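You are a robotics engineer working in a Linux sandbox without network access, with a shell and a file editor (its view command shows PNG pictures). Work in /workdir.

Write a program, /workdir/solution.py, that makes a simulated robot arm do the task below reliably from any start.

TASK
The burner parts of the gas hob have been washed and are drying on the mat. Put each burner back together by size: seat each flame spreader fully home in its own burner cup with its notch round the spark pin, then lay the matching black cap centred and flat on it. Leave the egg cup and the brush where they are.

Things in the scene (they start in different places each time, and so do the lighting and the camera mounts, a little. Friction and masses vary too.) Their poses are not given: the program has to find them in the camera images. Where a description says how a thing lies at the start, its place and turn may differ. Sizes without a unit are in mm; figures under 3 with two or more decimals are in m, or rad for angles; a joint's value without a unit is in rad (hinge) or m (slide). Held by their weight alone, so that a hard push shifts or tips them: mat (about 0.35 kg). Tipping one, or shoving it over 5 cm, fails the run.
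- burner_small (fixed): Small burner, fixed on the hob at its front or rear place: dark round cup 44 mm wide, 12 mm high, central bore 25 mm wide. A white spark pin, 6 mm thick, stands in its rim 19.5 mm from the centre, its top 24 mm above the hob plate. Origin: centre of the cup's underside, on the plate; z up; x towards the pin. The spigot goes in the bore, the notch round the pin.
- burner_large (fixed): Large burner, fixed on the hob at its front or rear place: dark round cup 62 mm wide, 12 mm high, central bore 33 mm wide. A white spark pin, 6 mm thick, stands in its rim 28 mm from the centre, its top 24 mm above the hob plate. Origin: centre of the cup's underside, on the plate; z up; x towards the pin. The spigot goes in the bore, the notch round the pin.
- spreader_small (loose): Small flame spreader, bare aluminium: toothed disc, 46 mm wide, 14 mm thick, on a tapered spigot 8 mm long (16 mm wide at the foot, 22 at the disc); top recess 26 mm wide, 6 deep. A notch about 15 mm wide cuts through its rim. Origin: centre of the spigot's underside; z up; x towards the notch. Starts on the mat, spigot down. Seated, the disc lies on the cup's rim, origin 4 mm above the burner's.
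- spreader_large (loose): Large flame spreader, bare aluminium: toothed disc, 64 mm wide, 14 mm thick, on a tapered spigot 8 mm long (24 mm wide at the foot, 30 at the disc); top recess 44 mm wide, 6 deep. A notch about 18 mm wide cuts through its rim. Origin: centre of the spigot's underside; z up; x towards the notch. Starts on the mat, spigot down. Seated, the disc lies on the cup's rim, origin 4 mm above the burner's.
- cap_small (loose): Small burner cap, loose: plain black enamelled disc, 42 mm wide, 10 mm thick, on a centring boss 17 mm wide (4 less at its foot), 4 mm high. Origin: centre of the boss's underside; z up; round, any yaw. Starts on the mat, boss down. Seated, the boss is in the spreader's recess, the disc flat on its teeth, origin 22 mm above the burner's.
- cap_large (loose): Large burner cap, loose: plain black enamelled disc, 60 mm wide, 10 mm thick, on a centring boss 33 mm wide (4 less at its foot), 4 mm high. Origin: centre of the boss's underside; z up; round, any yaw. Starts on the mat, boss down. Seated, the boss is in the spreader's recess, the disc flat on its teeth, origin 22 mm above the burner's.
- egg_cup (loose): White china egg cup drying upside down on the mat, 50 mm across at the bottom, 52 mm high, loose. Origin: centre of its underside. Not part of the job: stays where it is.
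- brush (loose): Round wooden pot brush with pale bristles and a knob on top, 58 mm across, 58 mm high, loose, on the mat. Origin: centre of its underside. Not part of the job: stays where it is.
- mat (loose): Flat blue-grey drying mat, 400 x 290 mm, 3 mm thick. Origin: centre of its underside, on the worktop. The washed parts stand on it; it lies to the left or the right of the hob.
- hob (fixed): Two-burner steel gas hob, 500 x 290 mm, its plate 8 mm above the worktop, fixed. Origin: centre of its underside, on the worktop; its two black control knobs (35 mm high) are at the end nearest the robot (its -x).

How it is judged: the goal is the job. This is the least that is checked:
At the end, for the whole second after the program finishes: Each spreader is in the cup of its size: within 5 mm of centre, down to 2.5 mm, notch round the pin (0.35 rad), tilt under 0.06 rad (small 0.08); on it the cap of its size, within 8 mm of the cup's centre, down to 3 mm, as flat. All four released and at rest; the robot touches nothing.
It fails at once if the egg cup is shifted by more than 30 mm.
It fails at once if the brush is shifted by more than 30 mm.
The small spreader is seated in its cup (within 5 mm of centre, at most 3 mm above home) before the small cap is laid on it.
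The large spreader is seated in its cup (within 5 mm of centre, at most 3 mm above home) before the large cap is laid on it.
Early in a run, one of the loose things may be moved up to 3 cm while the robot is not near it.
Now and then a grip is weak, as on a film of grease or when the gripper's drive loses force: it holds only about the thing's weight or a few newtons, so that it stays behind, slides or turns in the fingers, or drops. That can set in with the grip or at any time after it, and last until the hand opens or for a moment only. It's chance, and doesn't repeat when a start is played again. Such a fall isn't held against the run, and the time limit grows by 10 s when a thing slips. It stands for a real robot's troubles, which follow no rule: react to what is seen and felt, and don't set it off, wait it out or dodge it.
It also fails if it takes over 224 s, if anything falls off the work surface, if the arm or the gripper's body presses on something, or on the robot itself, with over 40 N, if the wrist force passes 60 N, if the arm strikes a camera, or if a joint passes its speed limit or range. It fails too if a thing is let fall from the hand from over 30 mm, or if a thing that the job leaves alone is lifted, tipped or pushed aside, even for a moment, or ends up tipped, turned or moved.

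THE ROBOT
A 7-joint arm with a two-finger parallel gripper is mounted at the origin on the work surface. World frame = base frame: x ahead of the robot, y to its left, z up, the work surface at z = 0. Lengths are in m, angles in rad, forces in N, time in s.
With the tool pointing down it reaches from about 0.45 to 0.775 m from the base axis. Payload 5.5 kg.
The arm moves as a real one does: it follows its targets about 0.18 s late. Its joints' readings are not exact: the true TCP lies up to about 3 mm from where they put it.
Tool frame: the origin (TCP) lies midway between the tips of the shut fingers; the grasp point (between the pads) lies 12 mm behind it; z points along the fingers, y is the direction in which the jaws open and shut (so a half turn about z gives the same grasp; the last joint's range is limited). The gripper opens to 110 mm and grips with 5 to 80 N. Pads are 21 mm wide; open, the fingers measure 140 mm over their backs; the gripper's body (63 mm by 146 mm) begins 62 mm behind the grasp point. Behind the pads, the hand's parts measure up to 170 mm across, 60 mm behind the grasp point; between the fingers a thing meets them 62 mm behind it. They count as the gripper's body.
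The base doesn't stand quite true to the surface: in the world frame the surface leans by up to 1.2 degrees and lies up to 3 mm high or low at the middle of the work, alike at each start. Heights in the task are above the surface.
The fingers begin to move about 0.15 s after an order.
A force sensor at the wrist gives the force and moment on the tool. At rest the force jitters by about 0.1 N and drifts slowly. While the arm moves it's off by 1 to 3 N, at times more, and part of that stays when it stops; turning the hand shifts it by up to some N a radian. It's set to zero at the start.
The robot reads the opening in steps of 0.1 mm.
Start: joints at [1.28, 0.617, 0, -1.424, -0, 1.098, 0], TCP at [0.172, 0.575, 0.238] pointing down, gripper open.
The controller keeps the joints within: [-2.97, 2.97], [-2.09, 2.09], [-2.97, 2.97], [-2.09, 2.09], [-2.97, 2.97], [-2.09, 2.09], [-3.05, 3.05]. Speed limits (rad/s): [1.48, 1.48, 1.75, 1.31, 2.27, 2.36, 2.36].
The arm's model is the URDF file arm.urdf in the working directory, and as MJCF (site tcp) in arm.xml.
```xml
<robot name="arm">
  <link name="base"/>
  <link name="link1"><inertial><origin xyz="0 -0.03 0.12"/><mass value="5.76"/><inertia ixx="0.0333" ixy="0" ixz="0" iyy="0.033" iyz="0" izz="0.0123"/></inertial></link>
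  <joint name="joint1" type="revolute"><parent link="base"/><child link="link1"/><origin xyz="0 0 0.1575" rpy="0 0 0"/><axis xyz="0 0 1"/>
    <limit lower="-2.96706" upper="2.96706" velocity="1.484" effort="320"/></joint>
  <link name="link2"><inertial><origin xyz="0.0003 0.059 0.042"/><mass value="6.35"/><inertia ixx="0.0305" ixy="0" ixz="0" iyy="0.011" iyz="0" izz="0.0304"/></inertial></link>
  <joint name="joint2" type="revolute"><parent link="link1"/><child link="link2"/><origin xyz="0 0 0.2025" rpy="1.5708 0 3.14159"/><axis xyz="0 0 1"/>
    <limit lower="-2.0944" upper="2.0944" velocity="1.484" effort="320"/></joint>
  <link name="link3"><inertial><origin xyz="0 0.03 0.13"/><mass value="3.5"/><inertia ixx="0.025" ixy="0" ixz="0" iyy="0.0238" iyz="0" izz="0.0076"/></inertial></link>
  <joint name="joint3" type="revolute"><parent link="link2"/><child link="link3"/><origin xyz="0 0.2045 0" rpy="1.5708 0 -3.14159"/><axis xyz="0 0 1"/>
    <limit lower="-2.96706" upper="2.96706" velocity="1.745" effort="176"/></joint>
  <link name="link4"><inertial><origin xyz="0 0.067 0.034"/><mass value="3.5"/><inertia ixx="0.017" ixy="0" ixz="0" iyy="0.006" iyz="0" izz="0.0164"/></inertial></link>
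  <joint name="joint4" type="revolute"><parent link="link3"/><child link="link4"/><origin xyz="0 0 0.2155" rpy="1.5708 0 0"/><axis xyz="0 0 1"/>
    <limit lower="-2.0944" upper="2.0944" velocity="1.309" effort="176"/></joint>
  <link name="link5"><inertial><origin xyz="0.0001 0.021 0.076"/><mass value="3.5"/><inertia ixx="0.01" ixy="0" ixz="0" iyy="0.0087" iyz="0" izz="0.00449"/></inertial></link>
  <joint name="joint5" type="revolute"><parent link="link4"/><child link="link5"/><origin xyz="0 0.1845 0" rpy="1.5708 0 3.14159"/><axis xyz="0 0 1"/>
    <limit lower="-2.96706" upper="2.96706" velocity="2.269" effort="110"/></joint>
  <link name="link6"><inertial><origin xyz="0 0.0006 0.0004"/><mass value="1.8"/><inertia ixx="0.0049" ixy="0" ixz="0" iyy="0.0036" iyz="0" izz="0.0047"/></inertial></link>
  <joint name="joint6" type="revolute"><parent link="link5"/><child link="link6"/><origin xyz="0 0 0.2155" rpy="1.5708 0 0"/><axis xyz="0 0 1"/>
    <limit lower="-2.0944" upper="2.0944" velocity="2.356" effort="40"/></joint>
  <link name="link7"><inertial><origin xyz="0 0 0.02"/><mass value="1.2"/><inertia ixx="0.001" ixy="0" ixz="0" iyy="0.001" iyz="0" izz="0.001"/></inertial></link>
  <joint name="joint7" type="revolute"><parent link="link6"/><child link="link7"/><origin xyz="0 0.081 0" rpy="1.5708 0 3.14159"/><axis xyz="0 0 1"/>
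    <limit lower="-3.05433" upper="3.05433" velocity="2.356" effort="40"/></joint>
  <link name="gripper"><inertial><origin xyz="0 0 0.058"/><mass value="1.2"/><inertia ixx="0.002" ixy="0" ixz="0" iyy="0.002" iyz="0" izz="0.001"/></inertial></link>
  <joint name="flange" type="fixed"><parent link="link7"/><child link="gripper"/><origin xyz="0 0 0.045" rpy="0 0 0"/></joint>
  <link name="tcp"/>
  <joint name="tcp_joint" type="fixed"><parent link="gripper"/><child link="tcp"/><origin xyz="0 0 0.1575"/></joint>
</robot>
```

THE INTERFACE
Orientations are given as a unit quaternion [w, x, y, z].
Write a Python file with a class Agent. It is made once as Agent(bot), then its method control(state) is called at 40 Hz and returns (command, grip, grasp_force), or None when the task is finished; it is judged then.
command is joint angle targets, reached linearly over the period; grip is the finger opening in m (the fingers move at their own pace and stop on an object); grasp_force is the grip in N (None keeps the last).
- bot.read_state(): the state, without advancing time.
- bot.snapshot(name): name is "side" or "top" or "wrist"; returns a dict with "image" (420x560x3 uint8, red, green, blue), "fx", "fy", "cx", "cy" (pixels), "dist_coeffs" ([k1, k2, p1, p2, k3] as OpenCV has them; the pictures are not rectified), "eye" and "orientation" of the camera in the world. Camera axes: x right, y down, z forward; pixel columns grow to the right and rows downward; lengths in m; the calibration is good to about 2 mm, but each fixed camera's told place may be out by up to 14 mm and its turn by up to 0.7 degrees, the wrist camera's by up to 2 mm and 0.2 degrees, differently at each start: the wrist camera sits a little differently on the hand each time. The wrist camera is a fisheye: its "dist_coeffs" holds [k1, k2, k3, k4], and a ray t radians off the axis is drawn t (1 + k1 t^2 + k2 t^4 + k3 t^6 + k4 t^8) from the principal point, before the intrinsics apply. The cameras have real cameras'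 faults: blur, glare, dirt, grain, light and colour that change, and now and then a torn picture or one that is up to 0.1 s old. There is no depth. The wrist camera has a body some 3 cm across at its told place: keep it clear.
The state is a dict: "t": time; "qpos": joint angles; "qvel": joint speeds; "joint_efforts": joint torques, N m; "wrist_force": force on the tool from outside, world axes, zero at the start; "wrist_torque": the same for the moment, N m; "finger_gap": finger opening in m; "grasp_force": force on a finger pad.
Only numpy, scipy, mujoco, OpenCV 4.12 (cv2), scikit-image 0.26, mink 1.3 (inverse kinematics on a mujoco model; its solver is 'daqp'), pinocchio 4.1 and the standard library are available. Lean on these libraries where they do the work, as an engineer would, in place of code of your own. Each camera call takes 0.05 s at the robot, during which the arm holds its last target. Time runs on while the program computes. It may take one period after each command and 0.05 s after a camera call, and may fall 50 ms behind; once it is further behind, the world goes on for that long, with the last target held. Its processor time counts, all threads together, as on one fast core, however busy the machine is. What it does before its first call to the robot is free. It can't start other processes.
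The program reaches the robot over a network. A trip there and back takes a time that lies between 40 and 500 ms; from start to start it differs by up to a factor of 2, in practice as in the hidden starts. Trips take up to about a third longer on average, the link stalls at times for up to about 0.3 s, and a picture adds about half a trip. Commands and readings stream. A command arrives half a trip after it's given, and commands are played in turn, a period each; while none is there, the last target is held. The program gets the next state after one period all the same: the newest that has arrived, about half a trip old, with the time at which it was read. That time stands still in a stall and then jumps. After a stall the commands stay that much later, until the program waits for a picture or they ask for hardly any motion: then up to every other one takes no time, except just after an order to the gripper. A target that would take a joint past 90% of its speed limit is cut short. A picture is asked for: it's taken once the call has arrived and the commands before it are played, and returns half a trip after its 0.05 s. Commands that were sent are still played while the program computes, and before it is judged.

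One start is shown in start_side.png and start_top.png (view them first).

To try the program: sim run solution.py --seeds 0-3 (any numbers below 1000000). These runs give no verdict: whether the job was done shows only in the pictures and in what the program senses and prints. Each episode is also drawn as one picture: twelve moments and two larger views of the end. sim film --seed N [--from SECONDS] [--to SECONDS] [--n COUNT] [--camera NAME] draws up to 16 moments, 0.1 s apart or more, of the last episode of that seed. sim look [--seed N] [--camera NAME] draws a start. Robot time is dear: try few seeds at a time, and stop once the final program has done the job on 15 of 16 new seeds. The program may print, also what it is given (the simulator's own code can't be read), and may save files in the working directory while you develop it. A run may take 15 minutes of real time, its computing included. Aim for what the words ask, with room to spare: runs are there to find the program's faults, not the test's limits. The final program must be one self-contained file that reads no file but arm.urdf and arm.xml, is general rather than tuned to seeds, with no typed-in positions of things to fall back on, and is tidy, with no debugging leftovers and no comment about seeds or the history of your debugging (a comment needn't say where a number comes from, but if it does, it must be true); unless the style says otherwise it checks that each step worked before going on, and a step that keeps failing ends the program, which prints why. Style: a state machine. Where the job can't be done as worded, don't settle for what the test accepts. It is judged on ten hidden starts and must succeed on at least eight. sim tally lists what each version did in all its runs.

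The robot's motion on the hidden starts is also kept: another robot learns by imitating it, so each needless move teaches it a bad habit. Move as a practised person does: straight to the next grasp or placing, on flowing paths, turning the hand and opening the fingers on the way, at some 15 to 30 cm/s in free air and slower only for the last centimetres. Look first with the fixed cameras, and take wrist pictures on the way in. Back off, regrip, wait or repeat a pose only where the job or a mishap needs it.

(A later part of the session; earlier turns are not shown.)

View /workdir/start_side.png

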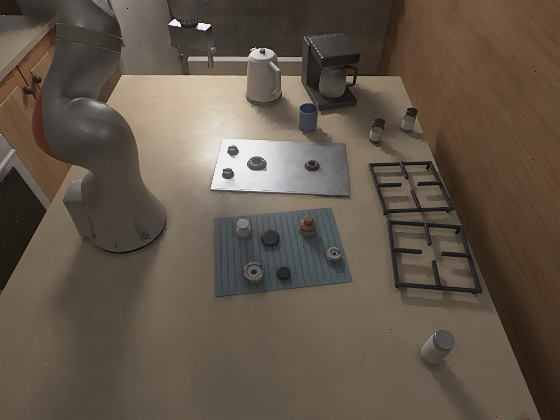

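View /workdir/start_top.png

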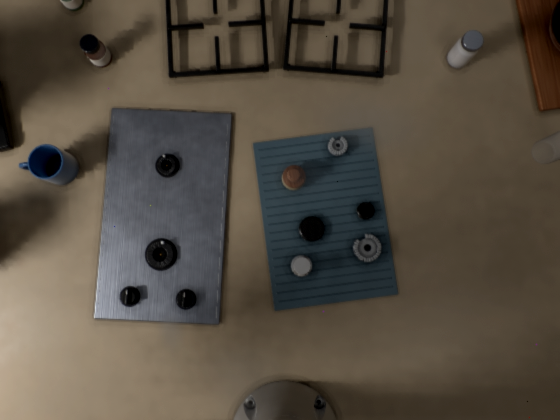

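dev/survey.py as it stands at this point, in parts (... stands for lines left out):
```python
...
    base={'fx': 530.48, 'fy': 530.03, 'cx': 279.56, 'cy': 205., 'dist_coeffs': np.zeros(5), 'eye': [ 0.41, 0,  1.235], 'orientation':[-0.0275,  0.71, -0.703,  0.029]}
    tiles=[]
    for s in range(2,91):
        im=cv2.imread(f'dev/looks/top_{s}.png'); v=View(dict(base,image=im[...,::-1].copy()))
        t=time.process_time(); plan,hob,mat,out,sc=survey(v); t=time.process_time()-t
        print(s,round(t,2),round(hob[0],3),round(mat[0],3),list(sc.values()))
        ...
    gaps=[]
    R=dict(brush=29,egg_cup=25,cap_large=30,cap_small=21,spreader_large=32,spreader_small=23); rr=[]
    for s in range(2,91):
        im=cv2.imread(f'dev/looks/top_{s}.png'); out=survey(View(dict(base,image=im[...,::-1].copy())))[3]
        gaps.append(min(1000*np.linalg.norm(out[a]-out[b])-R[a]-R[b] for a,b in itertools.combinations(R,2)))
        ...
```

```bash
cd /workdir; cat > solution.py <<'E'
"""Put the two burners of a gas hob back together.

The top camera gives the layout. Every grasp and every placing is then aimed from one wrist
picture taken on the way in, by fitting the known rings of each round thing to the picture's
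edges. The arm is stiff and its readings come late, so the fingertips are always kept clear of
everything, and the grip is light enough for a blocked part to slide in the pads.
"""
import os
from collections import deque, namedtuple
from dataclasses import dataclass, field
from enum import Enum, auto

import cv2
import mink
import mujoco
import numpy as np
from scipy.optimize import least_squares
from scipy.spatial.transform import Rotation

cv2.setNumThreads(1)

PERIOD = 0.025
UP = np.array([0.0, 0.0, 1.0])

# Scene
HOB_SIZE, HOB_TOP = (0.5, 0.29), 0.008
MAT_SIZE, MAT_TOP = (0.4, 0.29), 0.003
PIN_RADIUS = {"large": 0.028, "small": 0.0195}
NOTCH_HALF_ANGLE = {"large": 0.34, "small": 0.42}
SEAT_HEIGHT = {"spreader": 0.004, "cap": 0.022}     # a seated part's origin above its burner's
DISC_BOTTOM = {"spreader": 0.008, "cap": 0.004}     # the disc's underside above the part's origin
JOBS = ("spreader_large", "spreader_small", "cap_large", "cap_small")

# Hand
MAX_OPENING = 0.11
PAD_HALF_WIDTH = 0.0105
FINGER_THICKNESS = 0.015
BODY_ANGLE = 0.71           # the gripper's body hides the camera's rays beyond this angle from tool z
GRIP_FORCE = 12.0
JAW_ROOM = 0.007            # between an open pad and the part
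TIP_RISE = 0.0025           # fingertips above the underside of the disc they hold
RELEASE_GAP = 0.001         # a part is let go this far above home
BLOCKED_FORCE = 9.0

# Motion
JOINT_SPEED = 0.7 * np.array([1.48, 1.48, 1.75, 1.31, 2.27, 2.36, 2.36])
WRIST_RANGE = 2.95          # largest angle between the hand's heading and the arm's bearing
MIN_REACH, MAX_REACH = 0.42, 0.80
CRUISE_HEIGHT = 0.085
FREE_SPEED, NEAR_SPEED, FINE_SPEED = 0.28, 0.16, 0.04
BLEND_TIME = 0.5
SETTLE_TIME = 0.25

MAX_PICKS = 5
MAX_PICTURES = 3


# ---------------------------------------------------------------------------------------------
# Models of the things

# A ring is a circle that shows as an edge. `dark` is 1 where its inside is the darker side, -1
# where it is the lighter and 0 where either may be. `side` is FAR or NEAR where only the half
# away from or towards the camera is an outline.
Ring = namedtuple("Ring", "radius height dark side")
FAR, ALL, NEAR = -1, 0, 1

# `radius` and `height` bound the thing; `channel` is the colour in which it stands out best.
Shape = namedtuple("Shape", "radius height channel rings")
RED, GREEN, BLUE = range(3)


def spreader_shape(radius, hole):
    seen = radius - 0.0009
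    return Shape(radius, 0.022, RED,
                 (Ring(seen, 0.022, 0, FAR), Ring(seen, 0.008, 0, NEAR), Ring(hole, 0.016, 1, ALL)))


def cap_shape(radius):
    seen = radius - 0.00075
    return Shape(radius, 0.014, BLUE, (Ring(seen, 0.011, 1, FAR), Ring(seen, 0.004, 1, NEAR)))


SHAPES = {
    "spreader_large": spreader_shape(0.032, 0.0086),
    "spreader_small": spreader_shape(0.023, 0.0051),
    "cap_large": cap_shape(0.030),
    "cap_small": cap_shape(0.021),
    "burner_large": Shape(0.031, 0.012, GREEN, (Ring(0.038, 0.0005, 1, ALL),)),
    "burner_small": Shape(0.022, 0.012, GREEN, (Ring(0.029, 0.0005, 1, ALL),)),
    "egg_cup": Shape(0.025, 0.052, RED, (Ring(0.025, 0.0, -1, NEAR), Ring(0.019, 0.052, -1, ALL))),
    "brush": Shape(0.029, 0.058, RED,
                   (Ring(0.029, 0.0, -1, NEAR), Ring(0.028, 0.02, 0, ALL), Ring(0.0155, 0.053, 0, ALL))),
    "knob": Shape(0.024, 0.035, GREEN, (Ring(0.0235, 0.005, 1, ALL),)),
}


@dataclass
class Thing:
    name: str
    pos: np.ndarray
    axis: np.ndarray = field(default_factory=UP.copy)
    yaw: float = 0.0            # direction of a spreader's notch or of a burner's pin
    seated: bool = False
    fallen: bool = False        # no longer known to stand level
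    picks: int = 0

    @property
    def shape(self):
        return SHAPES[self.name]

    @property
    def kind(self):
        return self.name.split("_")[0]

    @property
    def size(self):
        return self.name.split("_")[1]


@dataclass
class Rectangle:
    centre: np.ndarray
    angle: float
    size: tuple

    def contains(self, xy, margin=0.0):
        offset = xy - self.centre
        along, across = offset @ direction(self.angle)[:2], offset @ direction(self.angle + np.pi / 2)[:2]
        return (abs(along) < self.size[0] / 2 + margin) & (abs(across) < self.size[1] / 2 + margin)


class Surface:
    """Running estimate of the worktop's plane, from the heights at which things are seen."""

    def __init__(self):
        self.information = np.diag(1 / np.array([0.004, 0.02, 0.02]) ** 2)
        self.evidence = np.zeros(3)

    @staticmethod
    def terms(pos):
        return np.array([1.0, pos[0] - (MIN_REACH + MAX_REACH) / 2, pos[1]])

    def add(self, pos, height, sigma):
        row = self.terms(pos) / sigma
        self.information += np.outer(row, row)
        self.evidence += row * height / sigma

    def height(self, pos):
        return self.terms(pos) @ np.linalg.solve(self.information, self.evidence)


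# ---------------------------------------------------------------------------------------------
# Geometry

def wrap(angle):
    return (angle + np.pi) % (2 * np.pi) - np.pi


def direction(angle):
    angle = np.asarray(angle, float)
    return np.stack([np.cos(angle), np.sin(angle), np.zeros_like(angle)], -1)


def unit(v):
    return v / (np.linalg.norm(v, axis=-1, keepdims=True) + 1e-12)


def distance(a, b):
    """Horizontal distance."""
    return np.linalg.norm(np.asarray(a)[..., :2] - np.asarray(b)[..., :2], axis=-1)


def tilt(axis):
    return float(np.arccos(np.clip(axis[2], -1, 1)))


def frame(axis):
    """The smallest rotation that turns z into `axis`."""
    return Rotation.from_rotvec(unit(np.cross(UP, axis)) * tilt(axis)).as_matrix()


def tool_rotation(heading, pitch=0.0):
    """Tool pointing down with its camera towards `heading`, then pitched about the jaws' axis."""
    return Rotation.from_euler("ZY", [heading, np.pi + pitch]).as_matrix()


# ---------------------------------------------------------------------------------------------
# Vision

class View:
    """A picture with its camera model. `clear` marks the pixels that the hand does not hide."""

    def __init__(self, shot):
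        self.image = shot["image"].astype(np.float32)
        self.eye = np.array(shot["eye"], float)
        self.rotation = Rotation.from_quat(shot["orientation"], scalar_first=True).as_matrix()
        self.focal = np.array([shot["fx"], shot["fy"]])
        self.centre = np.array([shot["cx"], shot["cy"]])
        self.coeffs = np.array(shot["dist_coeffs"], float)
        self.clear = np.zeros(self.image.shape[:2], np.uint8)
        self.clear[4:-4, 4:-4] = 1
        self._gradients = {}

    def project(self, points):
        p = (points - self.eye) @ self.rotation
        k = self.coeffs
        if len(k) == 4:
            r = np.hypot(p[..., 0], p[..., 1]) + 1e-12
            t = np.arctan2(r, p[..., 2])
            t2 = t * t
            xy = p[..., :2] * (t * (1 + t2 * (k[0] + t2 * (k[1] + t2 * (k[2] + t2 * k[3])))) / r)[..., None]
        else:
            xy = p[..., :2] / p[..., 2:]
            r2 = (xy * xy).sum(-1, keepdims=True)
            xy = (xy * (1 + r2 * (k[0] + r2 * (k[1] + r2 * k[4]))) + r2 * k[[3, 2]]
                  + 2 * xy * (xy @ k[[3, 2]])[..., None])
        return xy * self.focal + self.centre

    @staticmethod
    def lookup(image, pixels, interpolation=cv2.INTER_LINEAR):
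        grid = np.asarray(pixels, np.float32).reshape(-1, pixels.shape[-2], 2)
        values = cv2.remap(image, grid, None, interpolation, borderMode=cv2.BORDER_REPLICATE)
        return values.reshape(pixels.shape[:-1] + image.shape[2:])

    def colours(self, points):
        return self.lookup(self.image, self.project(points))

    def visible(self, pixels):
        return self.lookup(self.clear, pixels, cv2.INTER_NEAREST) > 0

    def hide(self, points):
        """Mark the convex outline of `points` as hidden."""
        cv2.fillConvexPoly(self.clear, cv2.convexHull(self.project(points).round().astype(np.int32)), 0)

    def gradient(self, channel):
        """Image gradient scaled to nearly unit length at every clear edge, however it is lit."""
        if channel not in self._gradients:
            log = cv2.GaussianBlur(np.log(self.image[..., channel] + 8), (0, 0), 1.3)
            g = np.dstack([cv2.Sobel(log, -1, 1, 0), cv2.Sobel(log, -1, 0, 1)]) / 8
            self._gradients[channel] = g / (np.hypot(g[..., 0], g[..., 1]) + 0.03)[..., None]
        return self._gradients[channel]


class WristView(View):
    """A wrist picture, with the hand's pose when it was taken and the hand's outline hidden."""

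    def __init__(self, shot, mount, gap):
        super().__init__(shot)
        self.gap = gap
        self.tool_rotation = self.rotation @ mount.rotation.T
        self.tcp = self.eye - self.tool_rotation @ mount.told
        self.eye = self.to_world(mount.told + mount.error)
        for side in (-1, 1):
            self.hide(self.to_world(np.array([
                [x * (PAD_HALF_WIDTH + 0.001), side * (gap / 2 + y), z] for x in (-1, 1)
                for y in (-0.001, FINGER_THICKNESS + 0.001) for z in (0.001, -0.03, -0.07)])))
        edge = self.eye + self.tool_rotation @ [np.sin(BODY_ANGLE), 0, np.cos(BODY_ANGLE)]
        self.clear[int(self.project(edge)[1]):] = 0

    def to_world(self, points):
        return self.tcp + points @ self.tool_rotation.T


# Points on a model's edges, with the direction along each edge and the one out of the thing.
Edges = namedtuple("Edges", "points along outward dark")
# `support` is the share of the edges in view that the picture bears out, `seen` the share in view.
Fit = namedtuple("Fit", "pos axis support seen")
RING_DIRECTIONS = direction(np.linspace(0, 2 * np.pi, 60, endpoint=False))


def outline(view, shape, pos, axis):
    """The edges of a round thing that the camera can see, relative to the thing's origin."""
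    radial = RING_DIRECTIONS @ frame(axis).T
    rows = []
    for ring in shape.rings:
        points = radial * ring.radius + axis * ring.height
        keep = ((view.eye - pos - points) * radial).sum(1) * ring.side >= 0
        if ring.radius < 0.01:
            keep[::2] = False
        rows.append((points[keep], np.cross(axis, radial[keep]), radial[keep], np.full(keep.sum(), ring.dark)))
    return Edges(*map(np.concatenate, zip(*rows)))


def project_edges(view, edges, pos):
    """Pixels of the edge points and the outward normals there."""
    points = pos + edges.points
    pixels = view.project(points)
    normals = unit(view.project(points + 1e-4 * edges.along) - pixels) @ [[0, 1], [-1, 0]]
    outward = view.project(points + 1e-4 * edges.outward) - pixels
    return pixels, normals * np.sign((normals * outward).sum(1, keepdims=True))


def nearest_edges(view, channel, pixels, normals, dark, reach):
    """The strongest edge within `reach` pixels along each normal: its pixel and its contrast."""
    steps = np.arange(-reach - 1, reach + 1.01, 0.25)
    profiles = view.lookup(view.image, pixels[:, None] + normals[:, None] * steps[:, None], cv2.INTER_CUBIC)
    change = profiles[:, 4:] - profiles[:, :-4]
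    signed = (change[..., channel] + change.mean(2)) / 2 * dark[:, None]
    slope = np.where(dark[:, None] == 0, np.sqrt((change ** 2).mean(2)), signed)
    rows, best = np.arange(len(pixels)), slope[:, 2:-2].argmax(1) + 2
    before, peak, after = (slope[rows, best + i] for i in (-2, 0, 2))
    shift = steps[best + 2] + 0.5 * np.clip((after - before) / (2 * np.maximum(2 * peak - before - after, 1e-6)), -1, 1)
    return pixels + normals * shift[:, None], np.maximum(peak, 0) / (profiles.mean((1, 2)) + 8)


def disc_grid(radius, step):
    ticks = np.arange(-int(radius / step), int(radius / step) + 1) * step
    grid = np.stack(np.meshgrid(ticks, ticks, [0.0]), -1).reshape(-1, 3)
    return grid[np.linalg.norm(grid, axis=1) <= radius]


def search(view, shape, places, axis):
    """Of `places`, the one where the thing's outline matches the picture best: (score, place)."""
    middle = places.mean(0)
    edges = outline(view, shape, middle, axis)
    normals = project_edges(view, edges, middle)[1]
    pixels = view.project(places[:, None] + edges.points)
    gradient, visible = view.lookup(view.gradient(shape.channel), pixels), view.visible(pixels)
    across = gradient[..., 0] * normals[:, 0] + gradient[..., 1] * normals[:, 1]
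    along = gradient[..., 0] * normals[:, 1] - gradient[..., 1] * normals[:, 0]
    match = np.where(edges.dark == 0, abs(across), across * edges.dark) - 0.7 * abs(along)
    scores = (match * visible).sum(1) / np.maximum(visible.sum(1), 0.6 * len(normals))
    return float(scores.max()), places[scores.argmax()]


def refine(view, shape, pos, axis, height_sigma, tilt_sigma):
    """Fit a round thing's place and axis to the picture, held near the given height and axis."""
    start, basis = np.array(pos), frame(axis)
    priors = np.array([0.05, 0.05, height_sigma, tilt_sigma, tilt_sigma])
    x = np.zeros(5)

    def pose(x):
        return start + x[:3] * priors[:3], basis @ unit(np.r_[x[3:] * tilt_sigma, 1.0])

    for reach in (4, 2.5, 2):
        pos, axis = pose(x)
        edges = outline(view, shape, pos, axis)
        pixels, normals = project_edges(view, edges, pos)
        visible = view.visible(pixels)
        if visible.sum() < 12:
            return Fit(pos, axis, 0.0, 0.0)
        found, contrast = nearest_edges(view, shape.channel, pixels, normals, edges.dark, reach)
        weights = visible * np.clip(contrast / (np.median(contrast[visible]) + 1e-6), 0, 1)

        def misfit(x):
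            new_pos, new_axis = pose(x)
            points = edges.points + np.cross(np.cross(axis, new_axis), edges.points)
            return ((view.project(new_pos + points) - found) * normals).sum(1)

        for _ in range(2):
            robust = weights / np.hypot(1, misfit(x) / (0.25 * reach))
            x = least_squares(lambda x: np.r_[misfit(x) * robust, x], x, method="lm", max_nfev=14).x
    agrees = (abs(misfit(x)) < 1.0) & (contrast > 0.05)
    return Fit(*pose(x), agrees[visible].mean(), visible.mean())


def notch_yaw(view, spreader, pos, axis):
    """Direction of the gap in a spreader's ring of teeth."""
    angles = np.radians(np.arange(0, 360, 2))
    radial = direction(angles) @ frame(axis).T
    radii = spreader.shape.radius - np.array([0.003, 0.005, 0.007])
    points = pos + axis * spreader.shape.height + radii[:, None, None] * radial
    visible = view.visible(view.project(points)).all(0)
    colours = np.log(view.colours(points) + 8).mean(0)
    change = colours - np.median(colours[visible], 0)
    unlike = np.linalg.norm(change, axis=1) + 3 * abs(change[:, RED] - change[:, BLUE])
    unlike = np.median([np.roll(unlike, i) for i in range(-3, 4)], 0) * visible
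    apart = abs(wrap(angles[:, None] - angles))
    half = NOTCH_HALF_ANGLE[spreader.size]
    level = ((apart < half) @ unlike).max() / (apart[0] < half).sum()
    scores = np.clip((half - apart) / 0.1 + 0.5, 0, 1) @ np.minimum(unlike, 0.7 * level)
    notch = radial[scores.argmax()]
    return float(np.arctan2(notch[1], notch[0]))


def pin_yaw(view, burner, pos):
    """Direction of the white pin on a burner's dark rim, and how much brighter than the rim it is."""
    angles = np.radians(np.arange(0, 360, 1.0))
    radial = direction(angles) * PIN_RADIUS[burner.size]
    points = pos + radial + np.array([0.019, 0.021, 0.023])[:, None, None] * UP
    brightness = view.colours(points).mean(2).min(0) * view.visible(view.project(points)).all(0)
    arc = abs(wrap(angles[:, None] - angles)) * PIN_RADIUS[burner.size]
    on, beside = arc < 0.003, (arc > 0.005) & (arc < 0.009)
    scores = on @ brightness / on[0].sum() - beside @ brightness / beside[0].sum()
    return float(wrap(angles[scores.argmax()])), scores.max() / (np.median(brightness) + 8)


class Mount:
    """Where the wrist camera sits on the hand: as told, and its error as the fingers show it."""

    def __init__(self, shot, tcp, rotation):
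        self.told = rotation.T @ (shot["eye"] - tcp)
        self.rotation = rotation.T @ Rotation.from_quat(shot["orientation"], scalar_first=True).as_matrix()
        self.error = np.zeros(3)
        self.estimates = []

    def calibrate(self, view):
        """Fit the edges of the open fingers, whose places on the hand are known."""
        x, y, z = np.eye(3)
        rows = []
        for side in (-1, 1):
            corner = np.array([-PAD_HALF_WIDTH, side * view.gap / 2, 0.0])
            for s in np.linspace(0.003, 0.019, 10):
                rows += [(corner + side * 0.003 * y - s * z, z, side * y, 1),       # pad against finger
                         (corner + s * x, x, z, 1),                                 # end of the pad
                         (corner + side * (0.0025 + s / 2) * y, y, z, 0)]           # end of the finger
        *vectors, dark = map(np.array, zip(*rows))
        edges = Edges(*(v @ view.tool_rotation.T for v in vectors), dark)
        shift = np.zeros(3)
        for reach in (6, 4, 2, 2):
            pixels, normals = project_edges(view, edges, view.to_world(shift))
            found, _ = nearest_edges(view, GREEN, pixels, normals, dark, reach)

            def misfit(shift):
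                return ((view.project(view.to_world(shift) + edges.points) - found) * normals).sum(1)

            shift = least_squares(lambda s: np.r_[misfit(s), s / 0.003], shift,
                                  loss="cauchy", f_scale=0.2 * reach, x_scale=1e-3, max_nfev=8).x
        error = self.error - shift
        if (abs(misfit(shift)) < 0.8).mean() > 0.7 and np.linalg.norm(error) < 0.006:
            self.estimates.append(error)
            self.error = np.median(self.estimates, 0)
            view.eye = view.to_world(self.told + self.error)


class Overview:
    """The top camera's picture redrawn as a plan of the arm's side of the worktop."""

    STEP = 0.0025

    def __init__(self, view):
        self.xy = np.stack(np.meshgrid(np.arange(0.18, 1.02, self.STEP), np.arange(-0.6, 0.6, self.STEP),
                                       indexing="ij"), -1)
        self.log = np.log(view.colours(np.dstack([self.xy, np.full(self.xy.shape[:2], 0.012)])) + 6)

    def rectangle(self, channel, size, max_angle):
        """The rectangle of this size whose four sides all enclose higher values of `channel`."""
        step = 2 * self.STEP
        image = cv2.GaussianBlur(channel, (0, 0), 1.2)[::2, ::2]
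        rows, columns = image.shape
        a, b = (round(side / step / 2) for side in size)
        best_score, best = -np.inf, None
        for degrees in np.arange(-max_angle, max_angle + 1, 2.5):
            turn = cv2.getRotationMatrix2D((columns / 2, rows / 2), -degrees, 1)
            turned = cv2.warpAffine(image, turn, (columns, rows), borderMode=cv2.BORDER_REPLICATE)
            gx = cv2.blur(np.clip(cv2.Sobel(turned, -1, 0, 1) / 8, -0.04, 0.04), (2 * b - 3, 1))
            gy = cv2.blur(np.clip(cv2.Sobel(turned, -1, 1, 0) / 8, -0.04, 0.04), (1, 2 * a - 3))
            sides = np.array([gx[:-2 * a, b:-b], -gx[2 * a:, b:-b], gy[a:-a, :-2 * b], -gy[a:-a, 2 * b:]])
            scores = sides.mean(0) + sides.min(0)
            i, j = np.unravel_index(scores.argmax(), scores.shape)
            if scores[i, j] > best_score:
                column, row = cv2.invertAffineTransform(turn) @ [j + b, i + a, 1]
                best_score = scores[i, j]
                best = Rectangle(self.xy[0, 0] + step * np.array([row, column]), np.radians(degrees), size)
        return best

    def _kernel(self, inner, outer):
        n = int(outer / self.STEP) + 2
        offsets = np.mgrid[-n:n + 1, -n:n + 1] * self.STEP
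        r = np.hypot(*offsets)
        weights = np.clip((outer - r) / self.STEP + 0.5, 0, 1) * np.clip((r - inner) / self.STEP + 0.5, 0, 1)
        return weights / weights.sum(), offsets / (r + 1e-9)

    def mean(self, channel, inner, outer):
        """Mean of `channel` over the annulus round each place."""
        return cv2.filter2D(channel, -1, self._kernel(inner, outer)[0])

    def dark_disc(self, channel, radius):
        """How well each place is the centre of a dark disc (negative: of a light one)."""
        gx, gy = cv2.Sobel(channel, -1, 0, 1) / 8, cv2.Sobel(channel, -1, 1, 0) / 8
        strength = np.hypot(gx, gy) + 0.03
        weights, radial = self._kernel(radius - self.STEP / 2, radius + self.STEP / 2)
        return sum(cv2.filter2D(g / strength, -1, weights * r) for g, r in zip((gx, gy), radial))

    def take(self, scores, free):
        """The best free place and its score; its surroundings are then no longer free."""
        index = np.unravel_index(np.where(free, scores, -np.inf).argmax(), scores.shape)
        free &= distance(self.xy, self.xy[index]) > 0.045
        return self.xy[index], scores[index]


class Scene:
    """What is known of the hob, the mat and the things on them."""

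    def __init__(self, view):
        self.surface = Surface()
        self.overview = plan = Overview(view)
        red, green, blue = (plan.log[..., c].copy() for c in range(3))
        grey, teal = plan.log.mean(2), (green + blue) / 2 - red
        self.hob = plan.rectangle(blue - red, HOB_SIZE, 20)
        teal[self.hob.contains(plan.xy, 0.004)] = np.median(teal)
        self.mat = plan.rectangle(teal, MAT_SIZE, 45)

        free = self.hob.contains(plan.xy, -0.025)
        found = {"burner_large": plan.take(plan.dark_disc(grey, 0.038), free)}
        scores = np.maximum(plan.dark_disc(grey, 0.0235), plan.dark_disc(grey, 0.028))
        *knobs, found["burner_small"] = sorted((plan.take(scores, free) for _ in range(3)), key=lambda f: f[0][0])
        free = self.mat.contains(plan.xy)
        for name, scores in (
                ("brush", plan.mean(red - blue, 0, 0.024) - np.median((red - blue)[free])),
                ("cap_large", plan.dark_disc(grey, 0.030)),
                ("cap_small", plan.dark_disc(grey, 0.021)),
                ("egg_cup", plan.mean(red, 0, 0.018) - plan.mean(red, 0.036, 0.045)
                 + plan.mean(red, 0, 0.005) - plan.mean(red, 0.008, 0.018)),
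                ("spreader_large", -plan.dark_disc(red, 0.032)),
                ("spreader_small", -plan.dark_disc(red, 0.023))):
            found[name] = plan.take(scores, free)
        self.doubtful = [name for name, (_, score) in found.items() if score < 0.3]
        self.things = {name: Thing(name, self.on_support(xy)) for name, (xy, _) in found.items()}
        self.knobs = [Thing("knob", self.on_support(xy)) for xy, _ in knobs]

        for thing in self.things.values():
            thing.pos = search(view, thing.shape, thing.pos + disc_grid(0.015, 0.001), UP)[1]
            if thing.kind == "spreader":
                thing.yaw = notch_yaw(view, thing, thing.pos, UP)
            elif thing.kind == "burner":
                thing.yaw = pin_yaw(view, thing, thing.pos)[0]

    def support(self, pos):
        """Height above the worktop of what lies on it at `pos`."""
        return HOB_TOP if self.hob.contains(pos[:2]) else MAT_TOP if self.mat.contains(pos[:2], 0.01) else 0.0

    def on_support(self, pos):
        return np.array([pos[0], pos[1], self.surface.height(pos) + self.support(pos)])

    def above(self, pos, height=CRUISE_HEIGHT):
        return np.array([pos[0], pos[1], self.surface.height(pos) + height])

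    def others(self, part):
        return [thing for thing in [*self.things.values(), *self.knobs] if thing is not part]

    def shift(self, offset):
        """Move the whole layout, to take out the top camera's error."""
        for thing in self.others(None):
            thing.pos = thing.pos + [*offset, 0]
        self.hob.centre = self.hob.centre + offset
        self.mat.centre = self.mat.centre + offset


# ---------------------------------------------------------------------------------------------
# Motion

class Arm:
    """Streams joint targets along straight legs, blended by a moving average.

    A pose is (x, y, z, heading, pitch); see tool_rotation.
    """

    def __init__(self, qpos):
        folder = os.path.dirname(os.path.abspath(__file__))
        path = "arm.xml" if os.path.exists("arm.xml") else os.path.join(folder, "arm.xml")
        self.model = mujoco.MjModel.from_xml_path(path)
        self.model.jnt_range[:] *= 0.99
        self.configuration = mink.Configuration(self.model)
        self.reach_task = mink.FrameTask("tcp", "site", position_cost=1.0, orientation_cost=0.05)
        self.elbow_task = mink.PostureTask(self.model, cost=[0, 0, 0.05, 0, 0, 0, 0])
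        self.elbow_task.set_target(np.zeros(7))
        self.limits = [mink.ConfigurationLimit(self.model)]
        weights = np.hanning(round(BLEND_TIME / PERIOD) + 2)[1:-1]
        self.weights = weights / weights.sum()
        self.window = deque([np.array(qpos)] * len(weights), len(weights))
        self.queue = deque()
        self.halt()

    def locate(self, qpos):
        """The TCP's place and the tool's rotation at these joint angles."""
        self.configuration.update(np.array(qpos))
        pose = self.configuration.get_transform_frame_to_world("tcp", "site")
        return pose.translation(), pose.rotation().as_matrix()

    def halt(self):
        """Drop what is left of the route; the blend brings the arm to rest."""
        self.queue.clear()
        self.qpos = self.window[-1]
        tcp, rotation = self.locate(self.qpos)
        rough = self.qpos[0] - self.qpos[6]
        heading = rough + wrap(np.arctan2(-rotation[0, 1], rotation[1, 1]) - rough)
        self.pose = np.r_[tcp, heading, np.arcsin(rotation[2, 0])]

    def _solve(self, pose):
        rotation = mink.SO3.from_matrix(tool_rotation(pose[3], pose[4]))
        self.reach_task.set_target(mink.SE3.from_rotation_and_translation(rotation, pose[:3]))
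        for _ in range(2):
            step = mink.solve_ik(self.configuration, [self.reach_task, self.elbow_task], 1.0, "daqp",
                                 damping=1e-7, limits=self.limits)
            self.configuration.integrate_inplace(step, 1.0)
        return self.configuration.q.copy()

    def go(self, pos, speed, heading=None, pitch=0.0):
        """Add a leg to the route. It bows outwards where a straight one would pass too near the base."""
        start, goal = self.pose, np.r_[pos, self.pose[3] if heading is None else heading, pitch]
        change = goal - start
        count = int(max(np.linalg.norm(change[:3]) / 0.02, abs(change[3:]).max() / 0.2)) + 1
        share = np.linspace(0, 1, count + 1)
        poses = start + share[:, None] * change
        radii, arch = np.hypot(poses[:, 0], poses[:, 1]), 4 * share * (1 - share)
        bow = np.max((min(MIN_REACH, radii[0], radii[-1]) - radii) / (arch + 1e-6), initial=0)
        poses[:, :2] *= (1 + bow * arch / radii)[:, None]
        self.configuration.update(self.qpos)
        joints = np.array([self.qpos] + [self._solve(pose) for pose in poses[1:]])
        durations = np.maximum(np.linalg.norm(np.diff(poses[:, :3], axis=0), axis=1) / speed,
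                               (abs(np.diff(joints, axis=0)) / JOINT_SPEED).max(1))
        times = np.r_[0, np.cumsum(durations)]
        ticks = np.linspace(0, times[-1], int(times[-1] / PERIOD) + 2)[1:]
        self.queue.extend(np.column_stack([np.interp(ticks, times, joint) for joint in joints.T]))
        self.pose, self.qpos = goal, joints[-1]

    @property
    def moving(self):
        return bool(self.queue) or not np.array_equal(self.window[0], self.window[-1])

    def step(self):
        self.window.append(self.queue.popleft() if self.queue else self.window[-1])
        return self.weights @ np.array(self.window)

    @staticmethod
    def reachable_heading(heading, pos):
        """`heading`, give or take full turns, as near as the last joint allows at `pos`."""
        bearing = np.arctan2(pos[1], pos[0])
        return bearing + np.clip(wrap(heading - bearing), -WRIST_RANGE, WRIST_RANGE)


# ---------------------------------------------------------------------------------------------
# The job

class State(Enum):
    SURVEY = auto()
    CHOOSE = auto()
    APPROACH = auto()
    GRASP = auto()
    CARRY = auto()
    AIM = auto()
    LOWER = auto()
    SET_DOWN = auto()
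    SEARCH = auto()
    INSPECT = auto()
    DONE = auto()


class Failure(Exception):
    """A step cannot be made to work."""


class Slip(Exception):
    """The part has left the fingers."""


# A held part's origin and axis in the tool frame, and its notch's angle from the hand's heading.
Hold = namedtuple("Hold", "pos axis yaw")


class Agent:
    """A state machine. Each state is a generator that yields once a period and returns the next state."""

    def __init__(self, bot):
        self.bot = bot
        self.state = bot.read_state()
        self.arm = Arm(self.state["qpos"])
        self.home = self.arm.pose.copy()
        self.opening = self.opening_goal = MAX_OPENING
        self.scene = self.mount = None
        self.aligned = False        # the layout has been corrected by a wrist picture
        self.part = None            # the part in work
        self.hold = None            # how it sits in the hand, while it does
        self.machine = self.run()

    def control(self, state):
        self.state = state
        if next(self.machine, State.DONE) is State.DONE:
            return None
        self.opening += np.clip(self.opening_goal - self.opening, -0.1 * PERIOD, 0.1 * PERIOD)
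        return self.arm.step(), self.opening, GRIP_FORCE

    def run(self):
        handlers = {
            State.SURVEY: self.survey, State.CHOOSE: self.choose, State.APPROACH: self.approach,
            State.GRASP: self.grasp, State.CARRY: self.carry, State.AIM: self.aim, State.LOWER: self.lower,
            State.SET_DOWN: self.set_down, State.SEARCH: self.find_fallen, State.INSPECT: self.inspect,
        }
        current = State.SURVEY
        while current is not State.DONE:
            try:
                current = yield from handlers[current]()
            except Slip:
                current = self.note_slip()
            except Failure as failure:
                self.report(f"stopped in {current.name}: {failure}")
                self.arm.halt()
                self.hold = None
                yield from self.finish_move()
                return
        self.report("both burners are assembled")

    def report(self, text):
        print(f"{self.state['t']:6.1f} s  {text}")

    # -- States ---------------------------------------------------------------------------------

    def survey(self):
        """Find everything with the top camera, and check the wrist camera against the fingers."""
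        for _ in range(MAX_PICTURES):
            self.scene = Scene(View(self.bot.snapshot("top")))
            if not self.scene.doubtful:
                break
            yield
        else:
            raise Failure(f"the top camera does not show {', '.join(self.scene.doubtful)}")
        shot = self.bot.snapshot("wrist")
        self.mount = Mount(shot, *self.arm.locate(self.state["qpos"]))
        self.mount.calibrate(WristView(shot, self.mount, self.state["finger_gap"]))
        return State.CHOOSE

    def choose(self):
        """Take up the next part that is not in its place, spreaders before caps."""
        waiting = [self.scene.things[name] for name in JOBS if not self.scene.things[name].seated]
        yield from ()
        if not waiting:
            return State.INSPECT
        self.part = min(waiting, key=lambda part: (part.kind == "cap", distance(part.pos, self.arm.pose)))
        return State.APPROACH

    def approach(self):
        """Come over the part with the hand turned and opened for it, and measure where it stands."""
        part = self.part
        self.opening_goal = 2 * (part.shape.radius + JAW_ROOM)
        for _ in range(MAX_PICTURES):
            if distance(part.pos, self.arm.pose) > 0.01:
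                self.arm.go(self.scene.above(part.pos), FREE_SPEED, self.plan_grasp()[1])
            view = yield from self.look()
            self.mount.calibrate(view)
            fit = self.find_loose(view, part, 0.06) if part.fallen else self.find_standing(view, part, 0.055)
            if fit:
                self.take_fit(view, part, fit)
                if fit.seen > 0.75:
                    self.update_bystanders(view)
                    return State.GRASP
        return State.SEARCH

    def grasp(self):
        """Go down round the part and close the fingers on its rim."""
        part = self.part
        part.picks += 1
        if part.picks > MAX_PICKS:
            raise Failure(f"{part.name} is still not in place after {MAX_PICKS} grasps")
        tcp, heading, room = self.plan_grasp()
        if room < 0:
            raise Failure(f"there is no room for the fingers round {part.name}")
        far = distance(tcp, self.arm.pose) > 0.008 or abs(heading - self.arm.pose[3]) > 0.3
        self.arm.go(self.scene.above(tcp, CRUISE_HEIGHT - (0.012 if far else 0.03)), NEAR_SPEED, heading)
        self.arm.go(tcp + 0.008 * UP, NEAR_SPEED)
        self.arm.go(tcp, FINE_SPEED)
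        yield from self.finish_move()
        self.opening_goal = 2 * part.shape.radius - 0.02
        yield from self.wait_until(lambda: self.state["grasp_force"] > 0.5 * GRIP_FORCE, 2.0)
        rotation = tool_rotation(heading)
        self.hold = Hold(rotation.T @ (part.pos - tcp), rotation.T @ part.axis, wrap(part.yaw - heading))
        if abs(self.state["finger_gap"] - 2 * part.shape.radius) > 0.006:
            self.report(f"the fingers did not close on the rim of {part.name}")
            yield from self.let_go()
            part.fallen = True
            return State.APPROACH
        return State.CARRY

    def carry(self):
        """Lift the part and bring it to just short of its burner, which is then in view beside it."""
        self.arm.go(self.scene.above(self.arm.pose), FREE_SPEED)
        if self.part.kind == "spreader" and abs(self.hold.yaw) > 1.0:
            self.report(f"the notch of {self.part.name} lies too near a finger")
            return State.SET_DOWN
        heading = self.placing_heading()
        self.arm.go(self.viewpoint(heading), FREE_SPEED, heading)
        yield from self.finish_move()
        return State.AIM

    def aim(self):
        """Measure, in one picture, the part in the hand and the place where it goes."""
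        part, burner = self.part, self.burner
        for _ in range(MAX_PICTURES):
            view = yield from self.look()
            hold = self.measure_hold(view)
            if hold is None:
                trouble = f"{part.name} is not made out in the hand"
                continue
            self.hold = hold
            if tilt(-hold.axis) > 0.45:
                trouble = f"{part.name} has turned in the fingers"
                break
            if not self.measure_burner(view):
                trouble = f"{burner.name} is not made out"
                continue
            if part.kind == "spreader" or self.is_seated(view, self.spreader):
                return State.LOWER
            trouble = f"{self.spreader.name} is not seated"
        self.report(trouble)
        return State.SET_DOWN

    def lower(self):
        """Lower the part into its seat, feeling for anything in the way, and let go."""
        part, hold = self.part, self.hold
        heading, pitch = self.placing_heading(), -np.arctan2(hold.axis[0], -hold.axis[2])
        home = self.burner.pos + SEAT_HEIGHT[part.kind] * UP
        tcp = home + RELEASE_GAP * UP - tool_rotation(heading, pitch) @ hold.pos
        seat_top = home[2] + DISC_BOTTOM[part.kind]
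        tcp[2] = max(tcp[2], seat_top + TIP_RISE + PAD_HALF_WIDTH * abs(np.sin(pitch)))
        resting_force = self.state["wrist_force"]
        self.arm.go(tcp + (0.034 if part.kind == "spreader" else 0.024) * UP, NEAR_SPEED, heading, pitch)
        self.arm.go(tcp + 0.016 * UP, NEAR_SPEED / 2, heading, pitch)
        self.arm.go(tcp, FINE_SPEED, heading, pitch)
        yield from self.finish_move()
        yield from self.wait_until(lambda: np.linalg.norm(self.tcp - tcp) < 0.0005, 1.5)
        blocked = self.state["wrist_force"][2] - resting_force[2] > BLOCKED_FORCE
        yield from self.let_go()
        part.pos, part.axis, part.yaw = home, UP, self.burner.yaw
        if blocked:
            self.report(f"{part.name} met resistance")
            return State.SEARCH
        part.seated, part.fallen = True, False
        self.report(f"{part.name} placed")
        return State.CHOOSE

    def set_down(self):
        """Stand the part on a free spot, to take it afresh later."""
        part, hold = self.part, self.hold
        spot = self.free_spot()
        heading = self.arm.reachable_heading(self.arm.pose[3], spot)
        lean = tilt(-hold.axis)
        disc = hold.pos + hold.axis * DISC_BOTTOM[part.kind]
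        hang = max(hold.pos[2], disc[2] + part.shape.radius * np.sin(lean), 0.004)
        self.arm.go(self.scene.above(spot), FREE_SPEED, heading)
        self.arm.go(spot + (hang + 0.014) * UP, NEAR_SPEED)
        self.arm.go(spot + (hang + 0.002) * UP, FINE_SPEED)
        yield from self.finish_move()
        yield from self.let_go()
        part.pos, part.axis, part.yaw, part.fallen = spot, UP, heading + hold.yaw, True
        if part.kind == "cap" and not self.spreader.seated:
            self.part = self.spreader
            return State.SEARCH
        return State.APPROACH

    def find_fallen(self):
        """Look for a part that is not where it should be: near by at first, then from the top camera."""
        part = self.part
        part.seated, part.fallen = False, True
        self.opening_goal = MAX_OPENING
        for attempt in range(MAX_PICTURES):
            if attempt > 0:
                yield from self.find_from_above()
            heading = self.arm.reachable_heading(self.arm.pose[3], part.pos)
            self.arm.go(self.camera_over(part.pos, heading, 0.11), FREE_SPEED, heading)
            view = yield from self.look()
            fit = self.find_loose(view, part, 0.11)
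            if fit is None:
                continue
            self.take_fit(view, part, fit)
            if distance(part.pos, self.burner.pos) < 0.008 and self.is_seated(view, part):
                self.report(f"{part.name} lies in its seat")
                return State.CHOOSE
            if np.hypot(*part.pos[:2]) > MAX_REACH:
                raise Failure(f"{part.name} lies out of reach")
            return State.APPROACH
        raise Failure(f"{part.name} cannot be found")

    def inspect(self):
        """Rise until both burners are in view, and check the caps."""
        caps = [self.scene.things[name] for name in JOBS if name.startswith("cap")]
        middle = np.mean([cap.pos for cap in caps], 0)
        self.arm.go(self.camera_over(middle, self.arm.pose[3], 0.11), FREE_SPEED)
        for _ in range(MAX_PICTURES):
            view = yield from self.look()
            caps = [cap for cap in caps if not self.is_seated(view, cap)]
            if not caps:
                return State.DONE
        self.part = caps[0]
        self.report(f"{self.part.name} is not seated")
        return State.SEARCH

    def note_slip(self):
        self.report(f"{self.part.name} slipped from the fingers")
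        self.part.pos = self.scene.on_support(self.tcp)
        self.hold = None
        self.arm.halt()
        self.opening_goal = 2 * (self.part.shape.radius + JAW_ROOM)
        if self.arm.pose[2] < self.scene.above(self.arm.pose)[2] - 0.005:
            self.arm.go(self.scene.above(self.arm.pose), NEAR_SPEED)
        return State.SEARCH

    # -- Acting ---------------------------------------------------------------------------------

    @property
    def tcp(self):
        return self.arm.locate(self.state["qpos"])[0]

    @property
    def burner(self):
        return self.scene.things["burner_" + self.part.size]

    @property
    def spreader(self):
        return self.scene.things["spreader_" + self.part.size]

    def wait_until(self, condition, timeout):
        """Let periods pass until the condition holds or the time is up, watching the grip meanwhile."""
        for _ in range(round(timeout / PERIOD)):
            if self.hold is not None and self.state["finger_gap"] < 2 * self.part.shape.radius - 0.008:
                raise Slip
            if condition():
                return
            yield

    def finish_move(self):
        yield from self.wait_until(lambda: not self.arm.moving, 60.0)

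    def look(self):
        """Take a wrist picture at the end of the route."""
        yield from self.finish_move()
        yield from self.wait_until(lambda: False, SETTLE_TIME)
        shot = self.bot.snapshot("wrist")
        self.state = self.bot.read_state()
        yield from self.finish_move()
        return WristView(shot, self.mount, self.state["finger_gap"])

    def let_go(self):
        """Open the fingers and, once they are seen to be open, start upwards."""
        width = 2 * self.part.shape.radius
        self.opening, self.opening_goal = width, width + 2 * JAW_ROOM
        yield from self.wait_until(lambda: self.state["finger_gap"] > width + JAW_ROOM / 2, 3.0)
        if self.state["finger_gap"] <= width + JAW_ROOM / 2:
            raise Failure("the fingers do not open")
        self.hold = None
        self.arm.go(self.scene.above(self.arm.pose), FREE_SPEED)

    # -- Planning -------------------------------------------------------------------------------

    def plan_grasp(self):
        """The TCP's place and heading for taking the part, and the room that leaves beside the fingers."""
        part = self.part
        centre = part.pos + part.axis * DISC_BOTTOM[part.kind]
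        bearing = np.arctan2(centre[1], centre[0])
        headings = bearing + np.linspace(-WRIST_RANGE, WRIST_RANGE, 119)
        ahead, aside = direction(headings), direction(headings + np.pi / 2)
        tip_height = max(centre[2] + TIP_RISE, self.scene.on_support(centre)[2] + 0.004)
        room = np.full(len(headings), 0.03)
        for other in self.scene.others(part):
            if other.pos[2] + other.shape.height > tip_height - 0.002:
                offset = other.pos - centre
                beside = abs(abs(aside @ offset) - part.shape.radius - JAW_ROOM - FINGER_THICKNESS / 2)
                gap = np.hypot(np.maximum(abs(ahead @ offset) - PAD_HALF_WIDTH, 0),
                               np.maximum(beside - FINGER_THICKNESS / 2, 0))
                room = np.minimum(room, gap - other.shape.radius)
        cost = 0.25 * abs(headings - self.arm.pose[3]) + 4 * abs(aside @ part.axis)
        cost += 60 * np.maximum(0.018 - room, 0) + 100 * (room < 0.002)
        if part.kind == "spreader":
            off_notch = abs(wrap(headings - part.yaw))
            cost += 0.8 * off_notch ** 2 * (off_notch < 0.8) + 6 * (off_notch >= 0.8)
        else:
            cost += 0.1 * abs(headings - bearing)
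        best = cost.argmin()
        return np.r_[centre[:2], tip_height], headings[best], room[best]

    def placing_heading(self):
        heading = self.burner.yaw - self.hold.yaw if self.part.kind == "spreader" else self.arm.pose[3]
        return self.arm.reachable_heading(heading, self.burner.pos)

    def viewpoint(self, heading):
        """The place least out of the way from which the camera sees the burner past the held part."""
        burner = self.burner
        places = self.scene.above(burner.pos) + disc_grid(0.11, 0.005)
        eye = tool_rotation(heading) @ self.mount.told
        scale = (places[0, 2] + eye[2] - burner.pos[2]) / (eye[2] - 0.005)
        shadow = places + (1 - scale) * eye
        ahead = (burner.pos - places) @ direction(heading)
        usable = ((distance(shadow, burner.pos) > scale * self.part.shape.radius + burner.shape.radius + 0.012)
                  & (ahead > 0.005))
        detour = distance(places, self.arm.pose) + 2 * distance(places, burner.pos)
        detour += 10 * np.maximum(MIN_REACH - np.hypot(places[:, 0], places[:, 1]), 0)
        return places[np.where(usable, detour, np.inf).argmin()]

    def camera_over(self, pos, heading, height):
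        """The TCP's place, within reach, that puts the wrist camera nearly above `pos`."""
        tcp = pos - 0.05 * direction(heading)
        radius = np.hypot(*tcp[:2])
        return self.scene.above(tcp * np.clip(radius, MIN_REACH, MAX_REACH - 0.04) / radius, height)

    def free_spot(self):
        """The nearest place on the hob or the mat with room for the part and the fingers."""
        places = self.arm.pose[:3] + disc_grid(0.35, 0.01)
        radii = np.hypot(places[:, 0], places[:, 1])
        usable = ((self.scene.hob.contains(places[:, :2], -0.045) | self.scene.mat.contains(places[:, :2], -0.045))
                  & (radii > MIN_REACH + 0.04) & (radii < MAX_REACH - 0.06))
        room = np.min([distance(places, other.pos) - other.shape.radius for other in self.scene.others(self.part)], 0)
        cost = distance(places, self.arm.pose) + 20 * np.maximum(self.part.shape.radius + 0.04 - room, 0)
        return self.scene.on_support(places[np.where(usable, cost, np.inf).argmin()])

    # -- Measuring ------------------------------------------------------------------------------

    def find_standing(self, view, thing, radius):
        """Fit a thing that stands level within `radius` of where it was last seen; None if it is not there."""
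        place = search(view, thing.shape, self.scene.on_support(thing.pos) + disc_grid(radius, 0.002), UP)[1]
        fit = refine(view, thing.shape, place, UP, 0.006, 0.01)
        level = fit.pos[2] - self.scene.support(thing.pos)
        if fit.support < 0.6 or fit.seen < 0.4 or abs(level - self.scene.surface.height(fit.pos)) > 0.012:
            return None
        if fit.seen > 0.75:
            self.scene.surface.add(fit.pos, level, 0.0007 if thing.kind == "burner" else 0.0015)
        return fit

    def find_loose(self, view, part, radius):
        """Fit a part that may lean or lie on something; None if it is not there."""
        places = part.pos + disc_grid(radius, 0.003)
        for other in self.scene.others(part):
            if other.kind == part.kind or other.kind == "knob":
                places = places[distance(places, other.pos) > 0.02]
        rough = search(view, part.shape, places, UP)[1]
        axes = [UP] + [unit(UP + 0.35 * direction(a)) for a in np.arange(6) * np.pi / 3]
        starts = [(*search(view, part.shape, rough + disc_grid(0.012, 0.002) + lift * UP, axis), axis)
                  for axis in axes for lift in (0, 0.012)]
        starts.sort(key=lambda start: -start[0])
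        fits = [refine(view, part.shape, place, axis, 0.01, 0.1) for _, place, axis in starts[:3]]
        fit = max(fits, key=lambda fit: fit.support - 0.2 * tilt(fit.axis))
        return fit if fit.support > 0.6 and fit.seen > 0.4 else None

    def take_fit(self, view, thing, fit):
        """Put a measurement into the scene."""
        if not self.aligned:
            self.scene.shift(np.clip((fit.pos - thing.pos)[:2], -0.02, 0.02))
            self.aligned = True
        thing.pos, thing.axis = fit.pos, fit.axis
        if thing.kind == "spreader":
            thing.yaw = notch_yaw(view, thing, fit.pos, fit.axis)

    def update_bystanders(self, view):
        """Follow the other things on the mat, any of which may have been moved."""
        for thing in self.scene.others(self.part):
            if thing.kind in ("burner", "knob") or thing.seated or distance(thing.pos, self.part.pos) > 0.16:
                continue
            places = self.scene.on_support(thing.pos) + disc_grid(0.045, 0.0025)
            for other in self.scene.others(thing):
                places = places[distance(places, other.pos) > 0.035]
            score, place = search(view, thing.shape, places, UP)
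            if score > 0.4:
                thing.pos = place

    def measure_hold(self, view):
        """How the part sits in the hand, having perhaps slid or turned; None if it is not made out."""
        part, shape = self.part, self.part.shape
        centre = self.hold.pos + self.hold.axis * shape.height / 2
        starts = []
        for pitch in np.radians([0, -15, 15, -30, 30, -50, 50]):
            axis = np.array([np.sin(pitch), 0, -np.cos(pitch)])
            places = view.to_world(centre * [1, 0, 1] - axis * shape.height / 2 + disc_grid(0.008, 0.001))
            score, place = search(view, shape, places, view.tool_rotation @ axis)
            starts.append((score - 0.1 * abs(pitch), place, view.tool_rotation @ axis))
        _, place, axis = max(starts, key=lambda start: start[0])
        fit = refine(view, shape, place, axis, 0.002, 0.05)
        if fit.support < 0.55:
            return None
        yaw = self.hold.yaw
        if part.kind == "spreader":
            yaw = wrap(notch_yaw(view, part, fit.pos, fit.axis) - self.arm.pose[3])
        rim = RING_DIRECTIONS @ frame(fit.axis).T * (shape.radius + 0.001)
        view.hide(fit.pos + np.vstack([rim + fit.axis * h for h in (DISC_BOTTOM[part.kind], shape.height)]))
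        return Hold(view.tool_rotation.T @ (fit.pos - view.tcp), view.tool_rotation.T @ fit.axis, yaw)

    def measure_burner(self, view):
        """Update the burner's place and, unless a spreader covers it, its pin's direction."""
        burner = self.burner
        fit = self.find_standing(view, burner, 0.008 if self.part.kind == "cap" else 0.04)
        if fit is None:
            return False
        if self.part.kind == "spreader":
            yaw, contrast = pin_yaw(view, burner, fit.pos)
            if contrast < 0.3:
                return False
            burner.yaw = yaw
        burner.pos = fit.pos
        return True

    def is_seated(self, view, part):
        """Whether the part is seen to lie centred, level and fully down on its burner."""
        home = self.scene.things["burner_" + part.size].pos + SEAT_HEIGHT[part.kind] * UP
        place = search(view, part.shape, home + disc_grid(0.01, 0.001), UP)[1]
        fit = refine(view, part.shape, place, UP, 0.006, 0.05)
        limit = 0.0035 if part.kind == "spreader" else 0.005
        part.seated = bool(fit.support > 0.55 and fit.seen > 0.5 and distance(fit.pos, home) < limit
                           and abs(fit.pos[2] - home[2]) < 0.005 and tilt(fit.axis) < 0.1)
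        return part.seated

    def find_from_above(self):
        """Clear the top camera's view and take the part to be the disc that is new in it."""
        part = self.part
        self.arm.go(self.home[:3], FREE_SPEED, self.home[3])
        yield from self.finish_move()
        plan, before = Overview(View(self.bot.snapshot("top"))), self.scene.overview
        channel, radius = part.shape.channel, part.shape.radius
        now, then = (abs(p.dark_disc(p.log[..., channel].copy(), radius)) for p in (plan, before))
        free = np.ones(now.shape, bool)
        for other in self.scene.others(part):
            if other.name in JOBS:
                free &= distance(plan.xy, other.pos) > 0.03
        near = distance(plan.xy, part.pos) < 0.05
        part.pos = self.scene.on_support(plan.take(now - then * ~near * 0.7, free)[0])
E
cat > dev/logger.py <<'E'

# ---- development logging ----
import pickle, time as _time
np.set_printoptions(suppress=True, linewidth=170, precision=1)
_Base = Agent
class _Bot:
    def __init__(s, bot, ag): s.b=bot; s.ag=ag
    def read_state(s): return s.b.read_state()
    def snapshot(s, n):
        d=s.b.snapshot(n); a=s.ag
        import copy
        a.shots.append(dict(cam=n,shot=d,state=s.b.read_state(),part=a.part.name if a.part else None,hold=tuple(a.hold) if a.hold else None,pose=a.arm.pose.copy(),
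            things={k:dict(vars(t)) for k,t in a.scene.things.items()} if a.scene else None, err=a.mount.error if a.mount else None,fits=[],st=a.cur))
        return d
_refine=refine; _AG=[]
def refine(view, shape, pos, axis, hs, ts):
    f=_refine(view, shape, pos, axis, hs, ts); n=[k for k,v in SHAPES.items() if v is shape][0]
    _AG[0].shots[-1]['fits'].append((n,tuple(f),view.eye.copy()))
    if VERBOSE: print(f'      fit {n} {f.pos*1000} tilt {np.degrees(tilt(f.axis)):.1f} sup {f.support:.2f} seen {f.seen:.2f}')
    return f
VERBOSE=True; FAULT=None
class Agent(_Base):
    def __init__(s, bot):
        s.shots=[]; s.log=[]; s.cur=None; _AG.append(s); s.file='/workdir/dev/data/r_%d.pkl'%_time.time_ns(); print(s.file); s.n=0; s.saved=0; s.t0=0
        for name in 'survey choose approach grasp carry aim lower set_down find_fallen inspect'.split():
            def w(f=getattr(s,name),name=name):
                s.cur=name; s.t0=s.n; h=s.hold
                if name=='lower': print(f'      hold {h.pos*1000} axis {h.axis*57.3} yaw {np.degrees(h.yaw):.1f} pin {np.degrees(s.burner.yaw):.1f} gap {s.state["finger_gap"]*1000:.1f} err {s.mount.error*1000}')
                if name=='carry': print(f'      hold0 {h.pos*1000} yaw {np.degrees(h.yaw):.1f} head {np.degrees(s.arm.pose[3]):.0f} gap {s.state["finger_gap"]*1000:.1f}')
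                if name in('set_down','find_fallen'): print('   ->',name,round(s.state['t'],1))
                return (yield from f())
            setattr(s,name,w)
        super().__init__(_Bot(bot,s))
    def control(s, st):
        s.n+=1; c=super().control(st)
        if c is not None:
            if FAULT: c=FAULT(s,c)
            s.log.append((st,c,s.cur))
        if c is None:
            pickle.dump(dict(shots=s.shots,log=s.log),open(s.file,'wb'))
        elif len(s.shots)>s.saved:
            with open(s.file+'.part','ab') as f:
                for x in s.shots[s.saved:]: pickle.dump(x,f)
            s.saved=len(s.shots)
        return c
E
cat > dev/run.sh <<'E'
#!/bin/bash
cd /workdir; cat solution.py dev/logger.py $2 > dev/logged.py; sim run dev/logged.py --seeds $1; for f in dev/data/r_*.pkl; do rm -f $f.part; done
E
chmod +x dev/run.sh
cat > dev/ts.py <<'E'
import sys; sys.path.insert(0,'/workdir')
from solution import *
import time,pickle,glob
base={'fx': 530.48, 'fy': 530.03, 'cx': 279.56, 'cy': 205., 'dist_coeffs': np.zeros(5), 'eye': [ 0.41, 0,  1.235], 'orientation':[-0.0275,  0.71, -0.703,  0.029]}
tiles=[]
for s in range(2,91):
    im=cv2.imread(f'dev/looks/top_{s}.png'); v=View(dict(base,image=im[...,::-1].copy()))
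    t=time.process_time(); sc=Scene(v); t=time.process_time()-t
    if sc.doubtful or s<4: print(s,t,sc.doubtful)
    row=[]
    for k in ['spreader_large','spreader_small','cap_large','cap_small','burner_large','burner_small','egg_cup','brush']:
        th=sc.things[k]; u=v.project(th.pos+UP*th.shape.height*.8); M=np.array([[1.6,0,32-1.6*u[0]],[0,1.6,32-1.6*u[1]]])
        c=cv2.warpAffine(im,M,(64,64)); c=(255*(c/c.max())**.7).astype(np.uint8); cv2.circle(c,(32,32),1,(0,0,255),-1)
        if k[:2] in('sp','bu'):
            w=v.project(th.pos+UP*th.shape.height*.8+direction(th.yaw)*.042)-u; cv2.circle(c,tuple((32+1.6*w).astype(int)),2,(0,255,0),-1)
        row.append(c)
    tiles.append(np.hstack(row))
tiles.append(tiles[0]*0)
cv2.imwrite('dev/m.png',np.vstack([np.hstack(tiles[i*3:i*3+3]) for i in range(30)]))
a=Arm([1.28, 0.617, 0, -1.424, -0, 1.098, 0]); print(a.pose, tool_rotation(1.28).round(3))
t=time.process_time(); a.go([.45,-.2,.085],.28,-2.,.2); print(time.process_time()-t,len(a.queue)/40,a.qpos)
while a.moving: a.step()
a.halt(); print(a.pose)
E
python dev/ts.py
```

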